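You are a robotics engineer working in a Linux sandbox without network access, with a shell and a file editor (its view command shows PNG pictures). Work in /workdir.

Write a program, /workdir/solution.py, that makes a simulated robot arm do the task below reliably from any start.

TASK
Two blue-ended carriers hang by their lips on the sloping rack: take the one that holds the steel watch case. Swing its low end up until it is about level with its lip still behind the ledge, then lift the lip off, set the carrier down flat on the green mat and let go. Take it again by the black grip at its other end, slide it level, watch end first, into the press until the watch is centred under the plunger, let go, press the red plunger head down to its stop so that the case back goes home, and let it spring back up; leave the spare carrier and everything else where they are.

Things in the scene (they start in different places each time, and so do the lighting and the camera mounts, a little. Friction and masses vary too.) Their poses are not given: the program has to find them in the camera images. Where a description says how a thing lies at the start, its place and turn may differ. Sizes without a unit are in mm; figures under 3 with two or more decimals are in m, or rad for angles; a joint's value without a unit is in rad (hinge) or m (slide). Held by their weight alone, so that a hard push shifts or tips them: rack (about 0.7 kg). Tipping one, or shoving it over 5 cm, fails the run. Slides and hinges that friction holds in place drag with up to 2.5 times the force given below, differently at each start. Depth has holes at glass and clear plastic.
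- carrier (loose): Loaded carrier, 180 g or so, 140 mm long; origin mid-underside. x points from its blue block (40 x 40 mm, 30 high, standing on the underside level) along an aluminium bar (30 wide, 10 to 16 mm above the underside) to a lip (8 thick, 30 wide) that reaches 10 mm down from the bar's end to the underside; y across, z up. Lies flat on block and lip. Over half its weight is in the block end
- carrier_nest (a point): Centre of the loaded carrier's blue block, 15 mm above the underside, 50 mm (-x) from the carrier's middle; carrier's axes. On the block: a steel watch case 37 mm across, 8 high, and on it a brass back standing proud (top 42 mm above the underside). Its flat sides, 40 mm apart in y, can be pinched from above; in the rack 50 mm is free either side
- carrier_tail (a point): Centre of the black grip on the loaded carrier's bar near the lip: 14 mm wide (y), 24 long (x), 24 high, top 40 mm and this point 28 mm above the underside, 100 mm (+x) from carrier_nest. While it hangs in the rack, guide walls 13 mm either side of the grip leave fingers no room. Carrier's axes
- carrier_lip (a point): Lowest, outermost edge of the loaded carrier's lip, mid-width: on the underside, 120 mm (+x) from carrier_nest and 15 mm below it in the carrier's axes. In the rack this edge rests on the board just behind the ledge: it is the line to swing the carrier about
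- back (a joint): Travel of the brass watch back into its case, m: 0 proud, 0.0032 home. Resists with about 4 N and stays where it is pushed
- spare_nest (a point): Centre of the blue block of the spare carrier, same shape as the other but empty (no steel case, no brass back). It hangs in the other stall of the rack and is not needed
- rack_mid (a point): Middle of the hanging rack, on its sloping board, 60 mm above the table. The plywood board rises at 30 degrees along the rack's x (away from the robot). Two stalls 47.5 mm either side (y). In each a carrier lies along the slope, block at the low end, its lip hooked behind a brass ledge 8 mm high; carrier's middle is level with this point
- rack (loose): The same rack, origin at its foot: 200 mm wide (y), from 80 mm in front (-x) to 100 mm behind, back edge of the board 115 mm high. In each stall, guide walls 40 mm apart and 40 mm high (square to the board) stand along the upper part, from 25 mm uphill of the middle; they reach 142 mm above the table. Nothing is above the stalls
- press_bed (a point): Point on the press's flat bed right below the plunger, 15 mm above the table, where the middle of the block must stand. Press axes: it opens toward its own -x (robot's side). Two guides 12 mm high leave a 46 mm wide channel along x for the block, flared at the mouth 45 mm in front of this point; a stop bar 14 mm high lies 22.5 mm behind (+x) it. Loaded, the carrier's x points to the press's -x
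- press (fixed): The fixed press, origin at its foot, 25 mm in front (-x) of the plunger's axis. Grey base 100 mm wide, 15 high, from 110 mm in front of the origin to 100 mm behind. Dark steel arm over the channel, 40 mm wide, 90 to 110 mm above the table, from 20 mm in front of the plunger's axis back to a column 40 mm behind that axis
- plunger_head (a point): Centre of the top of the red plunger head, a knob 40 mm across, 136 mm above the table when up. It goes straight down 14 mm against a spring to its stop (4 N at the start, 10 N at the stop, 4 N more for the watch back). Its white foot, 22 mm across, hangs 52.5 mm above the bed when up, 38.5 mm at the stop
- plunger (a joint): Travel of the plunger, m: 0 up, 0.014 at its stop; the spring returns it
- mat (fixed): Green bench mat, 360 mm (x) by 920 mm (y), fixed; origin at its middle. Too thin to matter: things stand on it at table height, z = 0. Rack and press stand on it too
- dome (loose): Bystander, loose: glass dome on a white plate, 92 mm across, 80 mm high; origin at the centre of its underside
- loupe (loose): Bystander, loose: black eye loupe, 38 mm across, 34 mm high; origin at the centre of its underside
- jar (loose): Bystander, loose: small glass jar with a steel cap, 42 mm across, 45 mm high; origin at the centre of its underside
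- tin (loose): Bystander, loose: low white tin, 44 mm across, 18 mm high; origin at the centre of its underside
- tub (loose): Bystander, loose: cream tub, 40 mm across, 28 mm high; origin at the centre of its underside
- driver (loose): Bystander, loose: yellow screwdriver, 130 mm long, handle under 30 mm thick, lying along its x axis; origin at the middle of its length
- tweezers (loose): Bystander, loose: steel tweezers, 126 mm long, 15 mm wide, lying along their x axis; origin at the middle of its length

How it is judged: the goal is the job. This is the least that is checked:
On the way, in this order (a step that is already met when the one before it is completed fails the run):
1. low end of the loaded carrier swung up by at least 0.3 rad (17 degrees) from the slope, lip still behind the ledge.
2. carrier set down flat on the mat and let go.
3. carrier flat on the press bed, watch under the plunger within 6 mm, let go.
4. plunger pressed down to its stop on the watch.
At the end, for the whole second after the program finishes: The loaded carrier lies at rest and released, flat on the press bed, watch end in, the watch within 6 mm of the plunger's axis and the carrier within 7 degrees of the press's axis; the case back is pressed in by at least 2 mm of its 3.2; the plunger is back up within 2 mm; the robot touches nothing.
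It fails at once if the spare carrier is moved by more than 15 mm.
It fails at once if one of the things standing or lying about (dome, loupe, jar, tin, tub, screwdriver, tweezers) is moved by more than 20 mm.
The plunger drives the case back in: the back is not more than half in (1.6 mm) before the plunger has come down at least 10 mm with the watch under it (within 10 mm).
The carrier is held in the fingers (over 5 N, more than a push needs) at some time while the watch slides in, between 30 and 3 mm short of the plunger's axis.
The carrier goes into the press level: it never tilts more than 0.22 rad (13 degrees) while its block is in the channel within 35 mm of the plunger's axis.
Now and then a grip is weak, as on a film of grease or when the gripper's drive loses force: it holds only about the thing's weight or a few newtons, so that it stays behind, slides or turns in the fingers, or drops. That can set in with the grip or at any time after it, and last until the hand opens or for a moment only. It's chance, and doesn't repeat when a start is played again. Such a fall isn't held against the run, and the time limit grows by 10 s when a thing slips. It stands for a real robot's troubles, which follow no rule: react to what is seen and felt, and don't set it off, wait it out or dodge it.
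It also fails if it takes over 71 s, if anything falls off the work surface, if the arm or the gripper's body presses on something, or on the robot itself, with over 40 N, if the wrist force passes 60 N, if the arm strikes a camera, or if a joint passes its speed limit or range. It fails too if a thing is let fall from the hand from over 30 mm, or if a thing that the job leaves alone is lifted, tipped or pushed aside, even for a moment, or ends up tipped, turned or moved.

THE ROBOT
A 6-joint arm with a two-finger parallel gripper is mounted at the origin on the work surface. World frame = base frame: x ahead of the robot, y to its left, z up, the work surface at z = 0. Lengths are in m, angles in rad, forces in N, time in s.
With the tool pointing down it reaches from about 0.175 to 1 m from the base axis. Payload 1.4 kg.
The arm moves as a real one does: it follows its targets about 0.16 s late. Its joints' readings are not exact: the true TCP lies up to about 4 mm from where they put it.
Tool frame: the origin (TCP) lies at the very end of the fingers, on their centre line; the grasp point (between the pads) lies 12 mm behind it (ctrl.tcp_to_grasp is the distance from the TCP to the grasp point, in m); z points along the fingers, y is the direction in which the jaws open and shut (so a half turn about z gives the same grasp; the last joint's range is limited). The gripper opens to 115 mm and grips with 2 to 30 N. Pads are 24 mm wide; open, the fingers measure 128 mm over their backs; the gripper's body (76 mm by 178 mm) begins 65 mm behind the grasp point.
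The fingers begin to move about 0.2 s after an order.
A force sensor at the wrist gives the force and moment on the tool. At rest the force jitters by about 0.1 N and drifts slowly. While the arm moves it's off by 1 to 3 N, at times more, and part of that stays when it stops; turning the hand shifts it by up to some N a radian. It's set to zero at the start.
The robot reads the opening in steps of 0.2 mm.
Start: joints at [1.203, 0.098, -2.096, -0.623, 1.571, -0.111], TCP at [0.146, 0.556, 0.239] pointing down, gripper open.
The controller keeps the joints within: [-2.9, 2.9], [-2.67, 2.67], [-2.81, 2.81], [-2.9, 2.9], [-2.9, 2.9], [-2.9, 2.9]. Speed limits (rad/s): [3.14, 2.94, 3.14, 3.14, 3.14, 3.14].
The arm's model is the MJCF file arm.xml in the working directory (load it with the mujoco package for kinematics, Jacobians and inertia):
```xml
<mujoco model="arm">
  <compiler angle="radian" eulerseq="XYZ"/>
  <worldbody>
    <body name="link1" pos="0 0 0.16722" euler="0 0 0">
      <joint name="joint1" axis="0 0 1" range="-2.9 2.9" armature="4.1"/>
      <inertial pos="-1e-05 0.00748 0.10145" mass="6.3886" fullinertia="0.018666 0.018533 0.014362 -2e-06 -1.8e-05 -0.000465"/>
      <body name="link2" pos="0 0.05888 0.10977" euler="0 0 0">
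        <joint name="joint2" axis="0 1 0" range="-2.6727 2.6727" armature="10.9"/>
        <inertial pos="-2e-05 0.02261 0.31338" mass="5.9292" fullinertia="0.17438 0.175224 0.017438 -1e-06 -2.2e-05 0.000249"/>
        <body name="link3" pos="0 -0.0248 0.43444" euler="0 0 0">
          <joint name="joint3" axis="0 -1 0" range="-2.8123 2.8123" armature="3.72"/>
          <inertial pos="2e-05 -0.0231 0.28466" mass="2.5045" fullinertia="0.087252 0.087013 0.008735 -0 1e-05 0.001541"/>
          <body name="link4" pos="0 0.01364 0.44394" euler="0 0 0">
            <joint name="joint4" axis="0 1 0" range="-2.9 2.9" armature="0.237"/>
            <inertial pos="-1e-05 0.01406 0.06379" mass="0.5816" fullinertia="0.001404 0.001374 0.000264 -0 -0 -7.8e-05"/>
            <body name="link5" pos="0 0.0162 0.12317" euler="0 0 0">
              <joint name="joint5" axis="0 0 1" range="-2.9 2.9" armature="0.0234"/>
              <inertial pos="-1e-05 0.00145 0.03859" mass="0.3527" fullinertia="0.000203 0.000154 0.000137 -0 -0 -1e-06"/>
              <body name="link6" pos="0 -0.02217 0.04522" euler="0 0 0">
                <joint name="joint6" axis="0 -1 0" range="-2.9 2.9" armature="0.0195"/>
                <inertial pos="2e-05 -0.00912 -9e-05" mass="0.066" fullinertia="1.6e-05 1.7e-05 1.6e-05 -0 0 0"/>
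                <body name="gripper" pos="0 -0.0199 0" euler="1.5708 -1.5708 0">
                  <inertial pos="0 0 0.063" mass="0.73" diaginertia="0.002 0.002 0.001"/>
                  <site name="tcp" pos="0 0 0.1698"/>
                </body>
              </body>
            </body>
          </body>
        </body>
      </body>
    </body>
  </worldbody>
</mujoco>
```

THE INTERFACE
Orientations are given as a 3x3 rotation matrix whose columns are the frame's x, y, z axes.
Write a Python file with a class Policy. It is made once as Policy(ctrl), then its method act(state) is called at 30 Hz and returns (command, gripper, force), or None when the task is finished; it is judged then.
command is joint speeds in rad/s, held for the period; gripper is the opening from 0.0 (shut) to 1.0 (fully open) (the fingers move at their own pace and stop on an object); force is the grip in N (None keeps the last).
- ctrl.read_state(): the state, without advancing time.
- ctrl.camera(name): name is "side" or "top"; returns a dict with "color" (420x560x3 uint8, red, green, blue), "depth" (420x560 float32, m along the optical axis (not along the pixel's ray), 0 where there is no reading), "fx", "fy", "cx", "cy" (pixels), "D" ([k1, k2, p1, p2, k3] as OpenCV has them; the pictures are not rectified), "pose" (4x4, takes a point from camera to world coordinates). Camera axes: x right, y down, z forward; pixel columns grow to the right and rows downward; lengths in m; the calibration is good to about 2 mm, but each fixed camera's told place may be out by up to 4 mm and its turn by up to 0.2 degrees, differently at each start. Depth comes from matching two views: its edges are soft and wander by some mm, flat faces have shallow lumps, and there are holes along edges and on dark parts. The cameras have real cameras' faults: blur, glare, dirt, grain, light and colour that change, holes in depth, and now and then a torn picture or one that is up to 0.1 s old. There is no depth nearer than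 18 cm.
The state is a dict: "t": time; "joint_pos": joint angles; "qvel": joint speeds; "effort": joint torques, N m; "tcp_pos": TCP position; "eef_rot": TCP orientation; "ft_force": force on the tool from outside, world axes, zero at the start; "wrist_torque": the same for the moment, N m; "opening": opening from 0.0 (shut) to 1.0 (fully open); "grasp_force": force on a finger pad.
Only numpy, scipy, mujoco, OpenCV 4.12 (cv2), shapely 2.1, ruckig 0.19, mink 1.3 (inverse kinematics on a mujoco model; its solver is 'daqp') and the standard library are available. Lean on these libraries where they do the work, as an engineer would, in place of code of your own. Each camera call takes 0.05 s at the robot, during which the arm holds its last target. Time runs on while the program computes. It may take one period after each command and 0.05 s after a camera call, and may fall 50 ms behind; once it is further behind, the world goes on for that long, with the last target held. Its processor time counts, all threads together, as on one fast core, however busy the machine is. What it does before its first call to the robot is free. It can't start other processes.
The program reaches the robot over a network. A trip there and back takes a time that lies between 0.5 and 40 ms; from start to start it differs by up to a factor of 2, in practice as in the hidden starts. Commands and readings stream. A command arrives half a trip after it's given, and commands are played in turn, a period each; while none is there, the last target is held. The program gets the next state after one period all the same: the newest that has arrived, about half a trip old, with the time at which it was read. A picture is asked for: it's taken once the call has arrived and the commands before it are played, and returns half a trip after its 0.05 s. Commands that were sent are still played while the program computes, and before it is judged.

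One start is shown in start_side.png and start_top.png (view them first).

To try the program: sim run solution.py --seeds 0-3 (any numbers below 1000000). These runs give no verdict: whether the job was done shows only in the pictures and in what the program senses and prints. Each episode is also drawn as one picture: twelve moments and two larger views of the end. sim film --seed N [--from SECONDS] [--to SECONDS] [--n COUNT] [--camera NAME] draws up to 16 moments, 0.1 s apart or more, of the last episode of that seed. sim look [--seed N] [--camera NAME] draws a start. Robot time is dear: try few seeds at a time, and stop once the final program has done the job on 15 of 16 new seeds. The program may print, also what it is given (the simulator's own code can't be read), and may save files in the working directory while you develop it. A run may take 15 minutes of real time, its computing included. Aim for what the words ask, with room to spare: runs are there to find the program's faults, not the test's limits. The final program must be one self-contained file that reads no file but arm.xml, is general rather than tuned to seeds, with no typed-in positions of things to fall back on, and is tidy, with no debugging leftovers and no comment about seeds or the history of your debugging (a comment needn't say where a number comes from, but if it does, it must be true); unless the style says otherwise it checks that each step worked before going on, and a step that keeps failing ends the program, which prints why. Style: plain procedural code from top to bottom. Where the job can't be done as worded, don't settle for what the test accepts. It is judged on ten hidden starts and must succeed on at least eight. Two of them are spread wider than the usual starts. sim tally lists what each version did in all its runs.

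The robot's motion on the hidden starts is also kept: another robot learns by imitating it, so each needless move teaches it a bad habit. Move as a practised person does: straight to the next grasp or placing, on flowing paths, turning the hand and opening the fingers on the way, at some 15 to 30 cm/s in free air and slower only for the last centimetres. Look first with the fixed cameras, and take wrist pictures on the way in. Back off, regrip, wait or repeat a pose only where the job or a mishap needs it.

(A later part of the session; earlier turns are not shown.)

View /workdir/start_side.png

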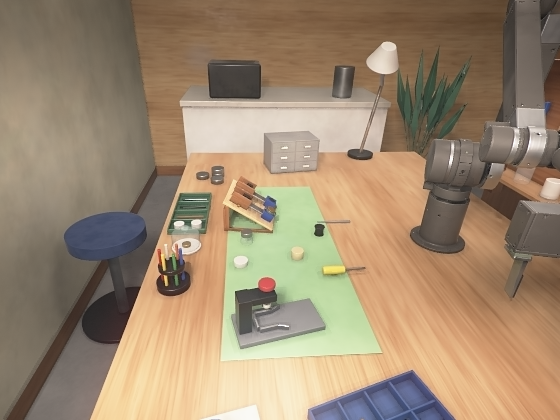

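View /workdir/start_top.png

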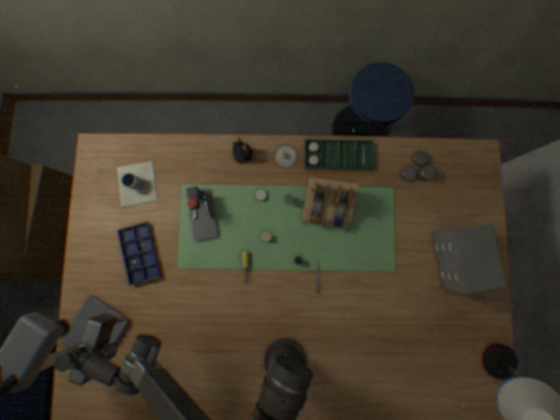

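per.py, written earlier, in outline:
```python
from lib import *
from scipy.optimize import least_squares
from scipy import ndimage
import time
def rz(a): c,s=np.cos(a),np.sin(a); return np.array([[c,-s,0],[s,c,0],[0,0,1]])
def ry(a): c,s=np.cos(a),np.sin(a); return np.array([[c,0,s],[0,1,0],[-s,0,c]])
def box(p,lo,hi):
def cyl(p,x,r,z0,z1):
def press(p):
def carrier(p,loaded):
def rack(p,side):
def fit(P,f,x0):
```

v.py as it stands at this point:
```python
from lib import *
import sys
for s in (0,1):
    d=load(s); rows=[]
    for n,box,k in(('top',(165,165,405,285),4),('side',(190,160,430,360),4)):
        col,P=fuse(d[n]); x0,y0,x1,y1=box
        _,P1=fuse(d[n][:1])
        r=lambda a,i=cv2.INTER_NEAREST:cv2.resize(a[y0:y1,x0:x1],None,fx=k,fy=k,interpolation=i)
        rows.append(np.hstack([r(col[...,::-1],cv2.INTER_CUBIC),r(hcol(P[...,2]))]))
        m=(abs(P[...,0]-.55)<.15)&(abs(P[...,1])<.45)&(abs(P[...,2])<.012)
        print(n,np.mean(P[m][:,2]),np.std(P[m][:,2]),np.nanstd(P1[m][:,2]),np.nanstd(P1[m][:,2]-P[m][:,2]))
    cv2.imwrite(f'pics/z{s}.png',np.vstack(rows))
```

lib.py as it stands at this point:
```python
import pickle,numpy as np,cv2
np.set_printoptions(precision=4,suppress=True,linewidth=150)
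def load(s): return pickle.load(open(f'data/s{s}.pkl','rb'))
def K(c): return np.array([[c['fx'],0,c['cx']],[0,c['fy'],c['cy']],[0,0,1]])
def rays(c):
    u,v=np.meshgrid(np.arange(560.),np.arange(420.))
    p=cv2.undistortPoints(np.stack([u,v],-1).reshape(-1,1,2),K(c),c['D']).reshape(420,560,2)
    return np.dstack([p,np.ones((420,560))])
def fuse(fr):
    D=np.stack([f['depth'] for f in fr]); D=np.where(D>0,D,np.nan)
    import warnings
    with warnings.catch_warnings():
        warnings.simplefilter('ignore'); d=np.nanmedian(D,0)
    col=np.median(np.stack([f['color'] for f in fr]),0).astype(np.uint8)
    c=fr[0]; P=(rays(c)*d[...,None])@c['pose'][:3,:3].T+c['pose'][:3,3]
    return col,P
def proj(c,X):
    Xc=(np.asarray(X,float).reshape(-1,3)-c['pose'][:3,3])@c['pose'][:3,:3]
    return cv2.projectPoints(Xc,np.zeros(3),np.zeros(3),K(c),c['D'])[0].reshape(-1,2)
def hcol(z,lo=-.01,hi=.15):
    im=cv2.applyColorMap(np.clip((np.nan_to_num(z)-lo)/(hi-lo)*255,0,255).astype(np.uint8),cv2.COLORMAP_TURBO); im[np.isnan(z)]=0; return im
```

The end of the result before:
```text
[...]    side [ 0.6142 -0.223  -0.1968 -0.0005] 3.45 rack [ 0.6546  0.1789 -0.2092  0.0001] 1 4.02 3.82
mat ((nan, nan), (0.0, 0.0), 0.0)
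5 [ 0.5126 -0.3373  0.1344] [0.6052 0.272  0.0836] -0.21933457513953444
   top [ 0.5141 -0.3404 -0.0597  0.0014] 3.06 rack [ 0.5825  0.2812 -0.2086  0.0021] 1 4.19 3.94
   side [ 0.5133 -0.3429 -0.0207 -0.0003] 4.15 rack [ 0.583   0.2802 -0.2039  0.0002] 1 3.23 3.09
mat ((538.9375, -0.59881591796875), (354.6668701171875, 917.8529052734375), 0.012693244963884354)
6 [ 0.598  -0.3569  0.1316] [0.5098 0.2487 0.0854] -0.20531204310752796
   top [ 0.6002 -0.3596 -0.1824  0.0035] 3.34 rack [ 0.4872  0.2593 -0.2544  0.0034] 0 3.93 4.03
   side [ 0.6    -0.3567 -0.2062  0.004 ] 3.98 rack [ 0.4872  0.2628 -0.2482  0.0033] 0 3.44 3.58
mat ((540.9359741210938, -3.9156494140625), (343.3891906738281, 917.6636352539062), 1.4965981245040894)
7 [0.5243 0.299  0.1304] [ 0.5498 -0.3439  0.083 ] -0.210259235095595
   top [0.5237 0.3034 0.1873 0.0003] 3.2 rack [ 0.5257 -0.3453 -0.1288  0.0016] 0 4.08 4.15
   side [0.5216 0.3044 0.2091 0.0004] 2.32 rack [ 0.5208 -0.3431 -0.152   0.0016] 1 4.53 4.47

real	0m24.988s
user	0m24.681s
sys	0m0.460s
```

```bash
cd /workdir; cat > v.py <<'E'
from per import *
res=pickle.load(open('data/res.pkl','rb'))
def wire(lo,hi):
    import itertools
    C=np.array(list(itertools.product(*zip(lo,hi))))/1e3
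    return [(C[i],C[j]) for i in range(8) for j in range(i) if bin(i^j).count('1')==1]
def show(s,n,what,k=8,w=60,draw=True):
    d=load(s); col,P=fuse(d[n]); c=d[n][0]; xp,xr,sd=res[s,n]
    if what=='p':
        x=xp; E=wire((-135,-50,0),(75,50,15))+wire((-20,-20,90),(70,20,110))+wire((-25,23,15),(25,29,27))+wire((-25,-29,15),(25,-23,27))+wire((-45,-35,27),(-45,35,27)); ctr=[-.03,0,.06]
    else:
        x=xr; E=wire((-90,-100,0),(110,100,0))
        for y in(47.5,-47.5): E+=wire((-70,y-20,0),(-30,y+20,30))+wire((25,y+20,0),(95,y+25,40))+wire((38,y-7,40),(62,y+7,40))
        E=[[ry(-S)@p+[0,0,.06] for p in e] for e in E]; ctr=[0,0,.07]
    T=lambda p:rz(x[2])@p+[x[0],x[1],x[3]]
    u=proj(c,T(np.array(ctr)))[0].astype(int)-w
    im=cv2.resize(col[u[1]:u[1]+2*w,u[0]:u[0]+2*w,::-1],None,fx=k,fy=k,interpolation=cv2.INTER_CUBIC)
    if draw:
      for a,b in E:
        q=((proj(c,[T(a),T(b)])-u+.5)*k).astype(int); cv2.line(im,tuple(map(int,q[0])),tuple(map(int,q[1])),(255,0,255),1)
    return im
cv2.imwrite('pics/a.png',np.vstack([np.hstack([show(1,'side','p'),show(7,'side','p')]),np.hstack([show(0,'side','r'),show(6,'side','r')])]))
E
python v.py
```

View /workdir/pics/a.png

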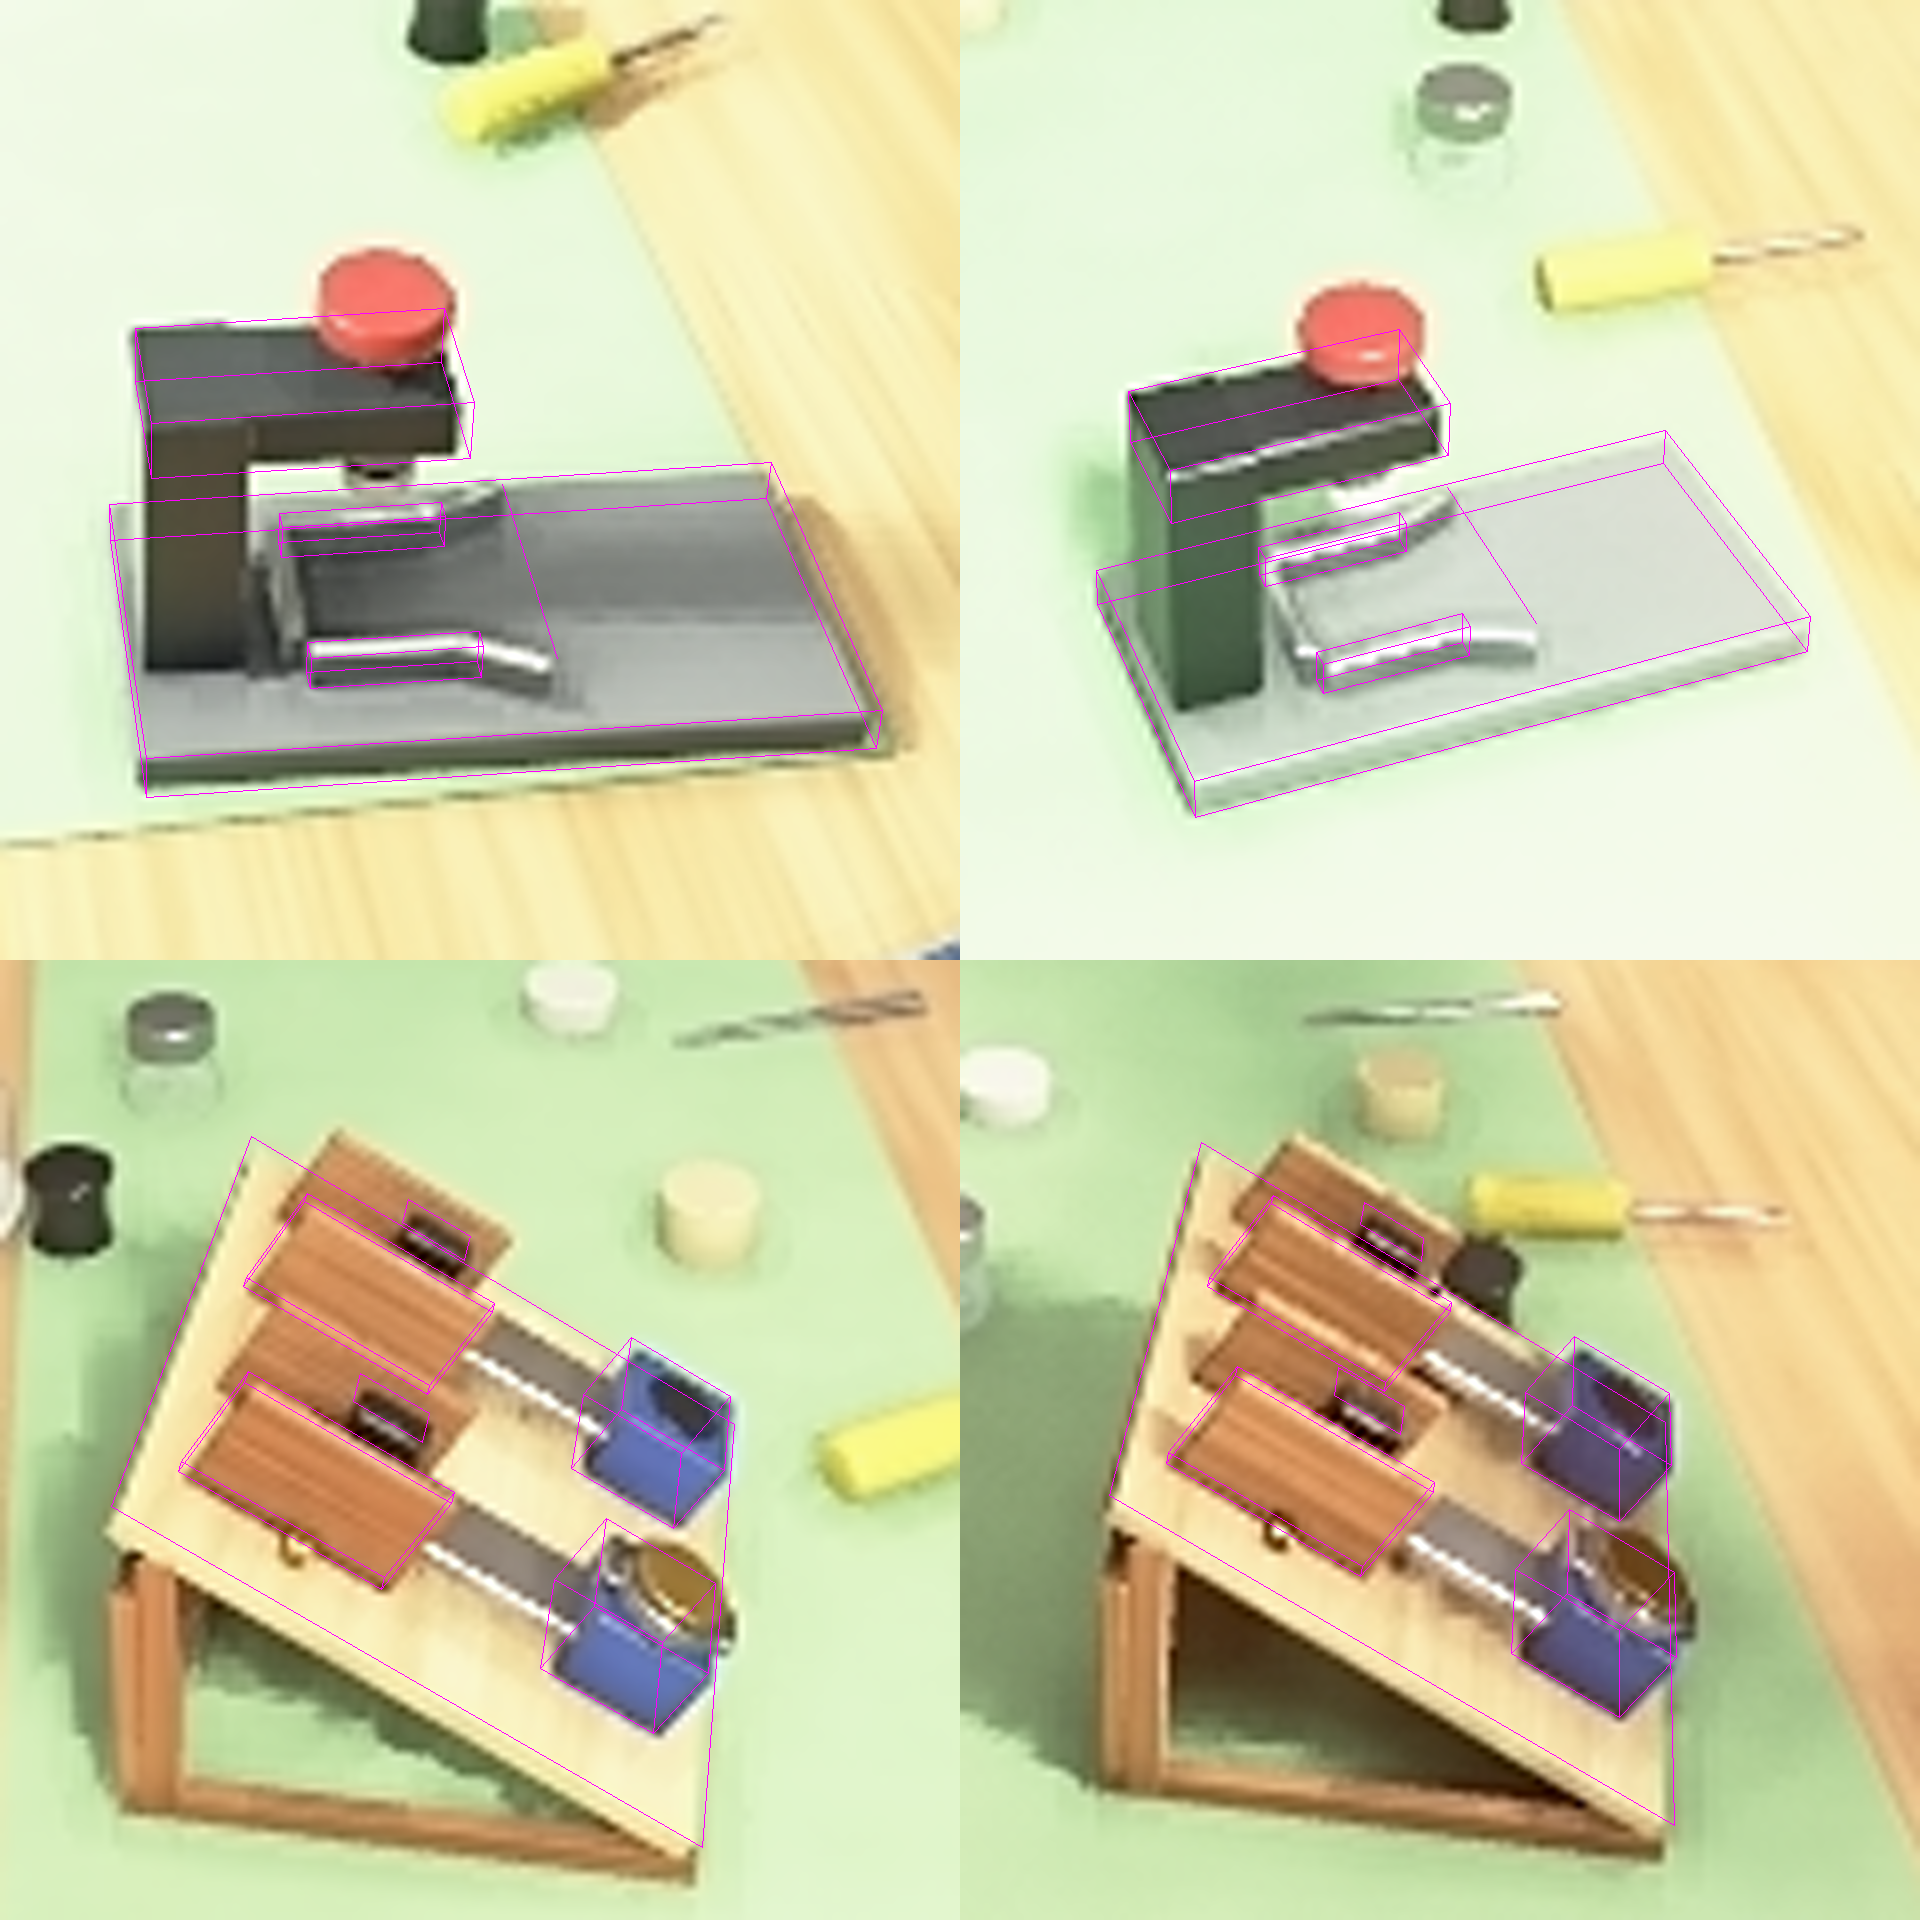

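```bash
cd /workdir; cat > p1_see.py <<'E'
"""Take the loaded carrier off the rack, regrasp it on the mat, load the press and work it.

A pose is [x, y, z, yaw, pitch]; a positive pitch raises the frame's x axis. A carrier's pose
is that of the middle of its block's underside. Steps that move the robot are generators that
yield one command per period; do_job() at the bottom calls them in order.
"""
from types import SimpleNamespace

import cv2
import mujoco
import numpy as np
from scipy import ndimage
from scipy.optimize import least_squares
from scipy.spatial.transform import Rotation

DT = 1 / 30
MM = 0.001
UP = np.array([0, 0, 1.0, 0, 0])

SLOPE = np.radians(30)
STALL_Y = 47.5 * MM
LIP_X = 120 * MM
TAIL_X = 100 * MM
BED_Z = 15 * MM
STOP_X = 2.5 * MM           # the block meets the stop bar this far past the plunger's axis
HEAD_Z = 136 * MM
STROKE = 14 * MM

CELL = 4 * MM               # the bench map covers the part of the table in front of the robot
MAP_X, MAP_Y = np.meshgrid(np.arange(0.24, 0.9, CELL), np.arange(-0.62, 0.62, CELL), indexing="ij")


class Failed(Exception):
    """The job can't go on."""


# ---------------------------------------------------------------- geometry

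def rotation(pose):
    cy, sy, cp, sp = np.cos(pose[3]), np.sin(pose[3]), np.cos(pose[4]), np.sin(pose[4])
    return np.array([[cy * cp, -sy, -cy * sp], [sy * cp, cy, -sy * sp], [sp, 0, cp]])


def shifted(pose, x=0.0, y=0.0, z=0.0):
    """The pose moved along its own axes."""
    return np.r_[pose[:3] + rotation(pose) @ [x, y, z], pose[3:]]


def wrap(angle):
    return (angle + np.pi) % (2 * np.pi) - np.pi


# Shapes are signed distances in mm, of points given in mm as a 3 x N array.

def box(p, xs, ys, zs):
    d = [np.abs(c - (lo + hi) / 2) - (hi - lo) / 2 for c, (lo, hi) in zip(p, (xs, ys, zs))]
    outside = np.sqrt(sum(np.maximum(c, 0) ** 2 for c in d))
    return outside + np.minimum(np.maximum(np.maximum(d[0], d[1]), d[2]), 0)


def cylinder(p, radius, zs):
    return box((np.hypot(p[0], p[1]), 0.0, p[2]), (-radius, radius), (-1e3, 1e3), zs)


def carrier_shape(p, watch=True):
    parts = [box(p, (-20, 20), (-20, 20), (0, 30)), box(p, (0, 120), (-15, 15), (10, 16)),
             box(p, (88, 112), (-7, 7), (10, 40))]
    return np.min(parts + [cylinder(p, 18, (20, 41))] * watch, axis=0)


def press_shape(p):
    """The press on the table, about the foot of the plunger's axis."""
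    x, y, z = p
    return np.min([z, box(p, (-135, 75), (-50, 50), (-50, 15)), box(p, (-20, 70), (-20, 20), (90, 110)),
                   box(p, (40, 70), (-20, 20), (0, 110)), box((x, np.abs(y), z), (-25, 25), (23, 29), (0, 27)),
                   cylinder(p, 20, (124, 136)), cylinder(p, 11, (67, 90))], axis=0)


def rack_shape(p, loaded_side=0):
    """The rack on the table with both carriers; loaded_side is the sign of the watch's y."""
    x, y, z = p
    along = x * np.cos(SLOPE) + (z - 60) * np.sin(SLOPE)
    above = (z - 60) * np.cos(SLOPE) - x * np.sin(SLOPE)
    across = np.abs(np.abs(y) - STALL_Y / MM)
    parts = [z, box((along, y, above), (-90, 110), (-100, 100), (-8, 0)), box(p, (82, 95), (-100, 100), (-50, 100)),
             box((along, across, above), (25, 95), (20, 24), (0, 40)),
             carrier_shape((along + 50, across, above), watch=False)]
    if loaded_side:
        parts.append(cylinder((along + 50, y - loaded_side * STALL_Y / MM, above), 18, (20, 41)))
    return np.min(parts, axis=0)


def local_mm(points, pose):
    return rotation(pose).T @ (points - pose[:3]).T / MM


def hanging_pose(rack, side):
    """The pose of the carrier in the stall on this side of the rack."""
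    return shifted(np.r_[rack[:2], 60 * MM, rack[3], SLOPE], -50 * MM, side * STALL_Y)


# ---------------------------------------------------------------- seeing

def project(view, points):
    """Pixel column and row of world points."""
    p = (points - view.pose[:3, 3]) @ view.pose[:3, :3]
    xy = p[..., :2] / p[..., 2:]
    r2 = (xy ** 2).sum(-1, keepdims=True)
    radial = 1 + r2 * (view.D[0] + r2 * (view.D[1] + r2 * view.D[4]))
    return (xy * radial * np.diag(view.K)[:2] + view.K[:2, 2]).astype(np.float32)


def look(ctrl, name, count):
    """The median of a few pictures, with a world point for each pixel, levelled on the table."""
    shots = [ctrl.camera(name) for _ in range(count)]
    shot = shots[0]
    view = SimpleNamespace(pose=shot["pose"], D=np.asarray(shot["D"], float),
                           K=np.array([[shot["fx"], 0, shot["cx"]], [0, shot["fy"], shot["cy"]], [0, 0, 1]]))
    corners = project(view, np.array([[x, y, z] for x in MAP_X[[0, -1], 0] for y in MAP_Y[0, [0, -1]] for z in (0, 0.16)]))
    u0, v0 = np.maximum(corners.min(0), 0).astype(int)
    u1, v1 = np.minimum(corners.max(0), shot["depth"].shape[::-1]).astype(int)
    view.K[:2, 2] -= u0, v0
    view.color = np.sort([s["color"][v0:v1, u0:u1] for s in shots], axis=0)[count // 2].astype(np.float32)
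    depths = np.sort([s["depth"][v0:v1, u0:u1] for s in shots], axis=0)
    depth = np.take_along_axis(depths, np.minimum((count + (depths == 0).sum(0)) // 2, count - 1)[None], 0)[0]
    pixels = np.dstack(np.meshgrid(np.arange(u1 - u0), np.arange(v1 - v0))).astype(np.float32)
    rays = cv2.undistortPoints(pixels.reshape(-1, 1, 2), view.K, view.D).reshape(pixels.shape)
    view.points = np.dstack([rays * depth[..., None], depth]) @ view.pose[:3, :3].T + view.pose[:3, 3]
    x, y, z = np.moveaxis(view.points, -1, 0)
    view.valid = (depth > 0) & (x > MAP_X.min()) & (x < MAP_X.max()) & (np.abs(y) < MAP_Y.max()) & (z > -0.03)
    table = view.valid & (np.abs(z) < 0.02)
    for _ in range(2):
        plane = np.linalg.lstsq(np.c_[x[table], y[table], np.ones(table.sum())][::3], z[table][::3], rcond=None)[0]
        level = z - plane[0] * x - plane[1] * y - plane[2]
        table = view.valid & (np.abs(level) < 0.007)
    view.points[..., 2] = level
    return view


def points_near(view, centre, radius, most=3000):
    near = view.valid & (np.hypot(*np.moveaxis(view.points[..., :2] - centre[:2], -1, 0)) < radius)
    points = view.points[near]
    return points[np.random.default_rng(0).permutation(len(points))[:most]]


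def misfit(points, shape, pose):
    return np.minimum(np.abs(shape(local_mm(points, pose))), 10).mean()


def fit(points, shape, guess):
    """Move and turn a shape that stands on the table until it matches the points."""
    def pose_at(step):
        return guess + np.array([step[0] * MM, step[1] * MM, step[2] * MM, step[3] / 100, 0])
    step = least_squares(lambda s: shape(local_mm(points, pose_at(s))), np.zeros(4), loss="cauchy",
                         f_scale=4.0, ftol=3e-4, max_nfev=15).x
    return pose_at(step)


def largest_patch(mask, what, least):
    labels, _ = ndimage.label(mask)
    sizes = np.bincount(labels[mask], minlength=1)
    if sizes.max() < least:
        raise Failed(f"can't see the {what}")
    return labels == sizes.argmax()


def map_bench(top):
    """Maps of the bench: the distance to whatever isn't bare mat, and the height of things."""
    pixels = project(top, np.dstack([MAP_X, MAP_Y, 0 * MAP_X]))
    r, g, b = cv2.split(cv2.remap(top.color, pixels, None, cv2.INTER_LINEAR) + 1)
    green = np.log(g / np.maximum(r, b))
    mat = largest_patch(green > 0.05, "mat", 3000)
    height = np.zeros(MAP_X.shape, np.float32)
    points = top.points[top.valid]
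    np.maximum.at(height, cell_of(points), points[:, 2])
    height = ndimage.grey_opening(ndimage.grey_closing(height, 2), 2)
    glass = ndimage.binary_opening(cv2.remap((~top.valid).astype(np.uint8), pixels, None, cv2.INTER_NEAREST),
                                   np.ones((8, 8)))
    height[glass] = np.maximum(height[glass], 80 * MM)
    bare = (green > 0.5 * np.median(green[mat])) & (height < 14 * MM)
    outline = cv2.fillConvexPoly(np.zeros(mat.shape, np.uint8), cv2.convexHull(cv2.findNonZero(mat.astype(np.uint8))), 1) > 0
    margin = cv2.getStructuringElement(cv2.MORPH_ELLIPSE, (9, 9))
    return SimpleNamespace(clear=ndimage.distance_transform_edt(bare | ~ndimage.binary_erosion(outline, iterations=2)) * CELL,
                           inset=ndimage.distance_transform_edt(outline) * CELL,
                           off_mat=ndimage.distance_transform_edt(~outline) * CELL,
                           height=cv2.dilate(height, margin))


def cell_of(points):
    i = np.rint((points[..., 0] - MAP_X[0, 0]) / CELL).astype(int)
    j = np.rint((points[..., 1] - MAP_Y[0, 0]) / CELL).astype(int)
    return np.clip(i, 0, MAP_X.shape[0] - 1), np.clip(j, 0, MAP_X.shape[1] - 1)


def find_press(top, side, bench):
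    """The press's pose at the foot of the plunger's axis."""
    r, g, b = cv2.split(top.color)
    on_mat = top.valid & (bench.off_mat[cell_of(top.points)] < 0.04)
    red = on_mat & (r > 1.35 * g) & (r > 1.35 * b) & (g < 1.25 * b) & (np.abs(top.points[..., 2] - HEAD_Z) < 0.02)
    head = np.median(top.points[largest_patch(red, "plunger head", 15)], axis=0)
    points = points_near(top, head, 0.15, 1500)
    guess = min((np.r_[head[:2], 0, yaw, 0] for yaw in np.arange(-1.3, 1.3, 0.1)),
                key=lambda pose: misfit(points, press_shape, pose))
    middle = shifted(guess, -0.03)
    poses = [fit(points_near(view, middle, 0.13), press_shape, guess) for view in (top, side)]
    return agreed(poses, "press")


def find_rack(top, side, bench):
    """The rack's pose, and the side of it on which the loaded carrier hangs."""
    z = top.points[..., 2]
    raised = top.valid & (bench.off_mat[cell_of(top.points)] < 0.1) & (z > 0.05) & (z < 0.16)
    points = top.points[largest_patch(ndimage.binary_opening(raised, np.ones((5, 5))), "rack", 800)]
    rise = np.linalg.lstsq(np.c_[points[:, :2], np.ones(len(points))], points[:, 2], rcond=None)[0]
    guess = shifted(np.r_[points[:, :2].mean(0), 0, np.arctan2(rise[1], rise[0]), 0], -0.025)
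    rack = fit(points_near(top, guess, 0.16, 1500), rack_shape, guess)
    lead = watch_score((top, side), hanging_pose(rack, 1)) - watch_score((top, side), hanging_pose(rack, -1))
    loaded = np.sign(lead)
    poses = [fit(points_near(view, shifted(rack, 0.01), 0.145), lambda p: rack_shape(p, loaded), rack)
             for view in (top, side)]
    return agreed(poses, "rack"), loaded


def watch_score(views, carrier):
    """Grows with the height and the brassy colour of what is on top of a carrier's block."""
    score = 0.0
    for view in views:
        x, y, z = local_mm(view.points[view.valid], carrier)
        on_top = (np.hypot(x, y) < 13) & (z > 20) & (z < 60)
        if on_top.sum() >= 5:
            r, _, b = np.median(view.color[view.valid][on_top], axis=0) + 10
            score += (np.median(z[on_top]) - 35) / 10 + 2 * np.log(r / b)
    return score


def agreed(poses, what):
    """The mean of the two cameras' findings, stood on the table."""
    apart = poses[0] - poses[1]
    if np.hypot(*apart[:2]) > 0.02 or abs(apart[3]) > 0.12:
        raise Failed(f"the cameras disagree about the {what}")
    return np.mean(poses, axis=0) * [1, 1, 0, 1, 0]
E
cat > tp.py <<'E'
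from lib import load,hcol
import sys,time,glob
exec(open(sys.argv[1]).read())
np.set_printoptions(precision=4,suppress=True,linewidth=150)
class C:
    def __init__(s,d): s.d={k:list(d[k]) for k in('top','side')}
    def camera(s,n): s.d[n].append(s.d[n].pop(0)); return s.d[n][-1]
_a=agreed
def agreed(p,w): print('   ',w,np.mean(p,0)[:4],'diff',(p[0]-p[1])[:4]*1e3,'z',p[0][2].round(4),p[1][2].round(4)); return _a(p,w)
ims=[]
for s in range(8):
    c=C(load(s)); t=time.process_time()
    top=look(c,'top',5); side=look(c,'side',3); t1=time.process_time()
    b=map_bench(top); t2=time.process_time(); p=find_press(top,side,b); t3=time.process_time(); r,l=find_rack(top,side,b)
    print(s,l,[round(watch_score((v,),hanging_pose(r,k)),1) for v in (top,side) for k in(1,-1)],np.diff([t,t1,t2,t3,time.process_time()]))
    ims.append(np.hstack([hcol(b.height),hcol(np.minimum(b.clear,b.inset),0,.12)])[::-1,::-1])
cv2.imwrite('pics/a.png',np.hstack([np.vstack(ims[:4]),np.vstack(ims[4:])]))
E
OMP_NUM_THREADS=1 python tp.py p1_see.py
```

View /workdir/pics/a.png

```text
    press [ 0.5929 -0.3734  0.0002  0.1525] diff [  8.3973  -0.6343   0.1775 -36.8819] z 0.0003 0.0001
    rack [ 0.5671  0.2875  0.0014 -0.2449] diff [ 4.5666  3.5572  0.275  -7.5831] z 0.0016 0.0013
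0 1.0 [np.float64(1.2), np.float64(-1.0), np.float64(2.2), np.float64(-1.3)] [0.0832 0.0365 0.0847 0.1473]
    press [ 0.4957  0.4045 -0.0006 -0.0398] diff [-5.1004  5.7693  1.0461  1.3878] z -0.0001 -0.0011
    rack [ 0.4923 -0.2144  0.0016  0.2339] diff [-5.6857  1.7914 -0.9238 -9.2176] z 0.0011 0.002
1 -1.0 [np.float64(-1.2), np.float64(1.7), np.float64(-1.1), np.float64(0.2)] [0.0777 0.0258 0.0944 0.1719]
    press [ 0.5314 -0.2531  0.0008 -0.263 ] diff [-4.9165 -3.9961 -1.1508 12.7334] z 0.0002 0.0014
    rack [ 0.5471  0.2053  0.0014 -0.2083] diff [ 0.5116  0.2867  0.4268 -1.491 ] z 0.0016 0.0012
2 -1.0 [np.float64(-0.9), np.float64(2.2), np.float64(-0.8), np.float64(2.0)] [0.0764 0.0285 0.0937 0.1505]
    press [ 0.6697  0.2141  0.0004 -0.2065] diff [  3.6849  -1.7156  -0.4413 -15.1829] z 0.0001 0.0006
    rack [ 0.4725 -0.2438  0.0014  0.046 ] diff [ 1.967  -5.1078  0.3797 -3.2569] z 0.0015 0.0012
3 1.0 [np.float64(2.1), np.float64(-1.4), np.float64(0.5), np.float64(-1.2)] [0.0816 0.0272 0.0684 0.1408]
    press [ 0.6147 -0.2219 -0.     -0.1988] diff [ 1.3757  1.8093 -0.1966 -7.3632] z -0.0001 0.0001
    rack [ 0.6556  0.1818  0.0007 -0.2131] diff [ 0.209   4.8512 -0.6006 -6.2408] z 0.0004 0.001
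4 -1.0 [np.float64(-0.8), np.float64(1.9), np.float64(0.4), np.float64(3.0)] [0.0681 0.0327 0.0721 0.175 ]
    press [ 0.5136 -0.3416  0.0001 -0.0435] diff [  0.8102   2.7848   0.3153 -35.0109] z 0.0003 -0.0
    rack [ 0.5834  0.2808  0.001  -0.209 ] diff [-0.3875  0.2494  0.0624 -9.1589] z 0.001 0.0009
5 -1.0 [np.float64(-0.9), np.float64(1.5), np.float64(-0.8), np.float64(1.9)] [0.0676 0.0306 0.0895 0.1349]
    press [ 0.6002 -0.3586  0.0002 -0.193 ] diff [-1.1179 -2.2563 -0.965  14.5497] z -0.0003 0.0007
    rack [ 0.4876  0.2612  0.001  -0.2488] diff [ -0.5853  -4.0558  -0.465  -12.1497] z 0.0008 0.0013
6 1.0 [np.float64(1.5), np.float64(-0.8), np.float64(2.8), np.float64(-0.1)] [0.0581 0.0247 0.052  0.1153]
    press [0.5228 0.3038 0.0003 0.203 ] diff [  1.6359  -0.9319  -0.6348 -25.9618] z -0.0 0.0006
    rack [ 0.5246 -0.3438  0.0011 -0.1347] diff [ 2.0121 -2.1865  0.421  10.2501] z 0.0014 0.0009
7 1.0 [np.float64(1.8), np.float64(-1.1), np.float64(0.4), np.float64(-1.5)] [0.0621 0.0249 0.0918 0.1391]
```

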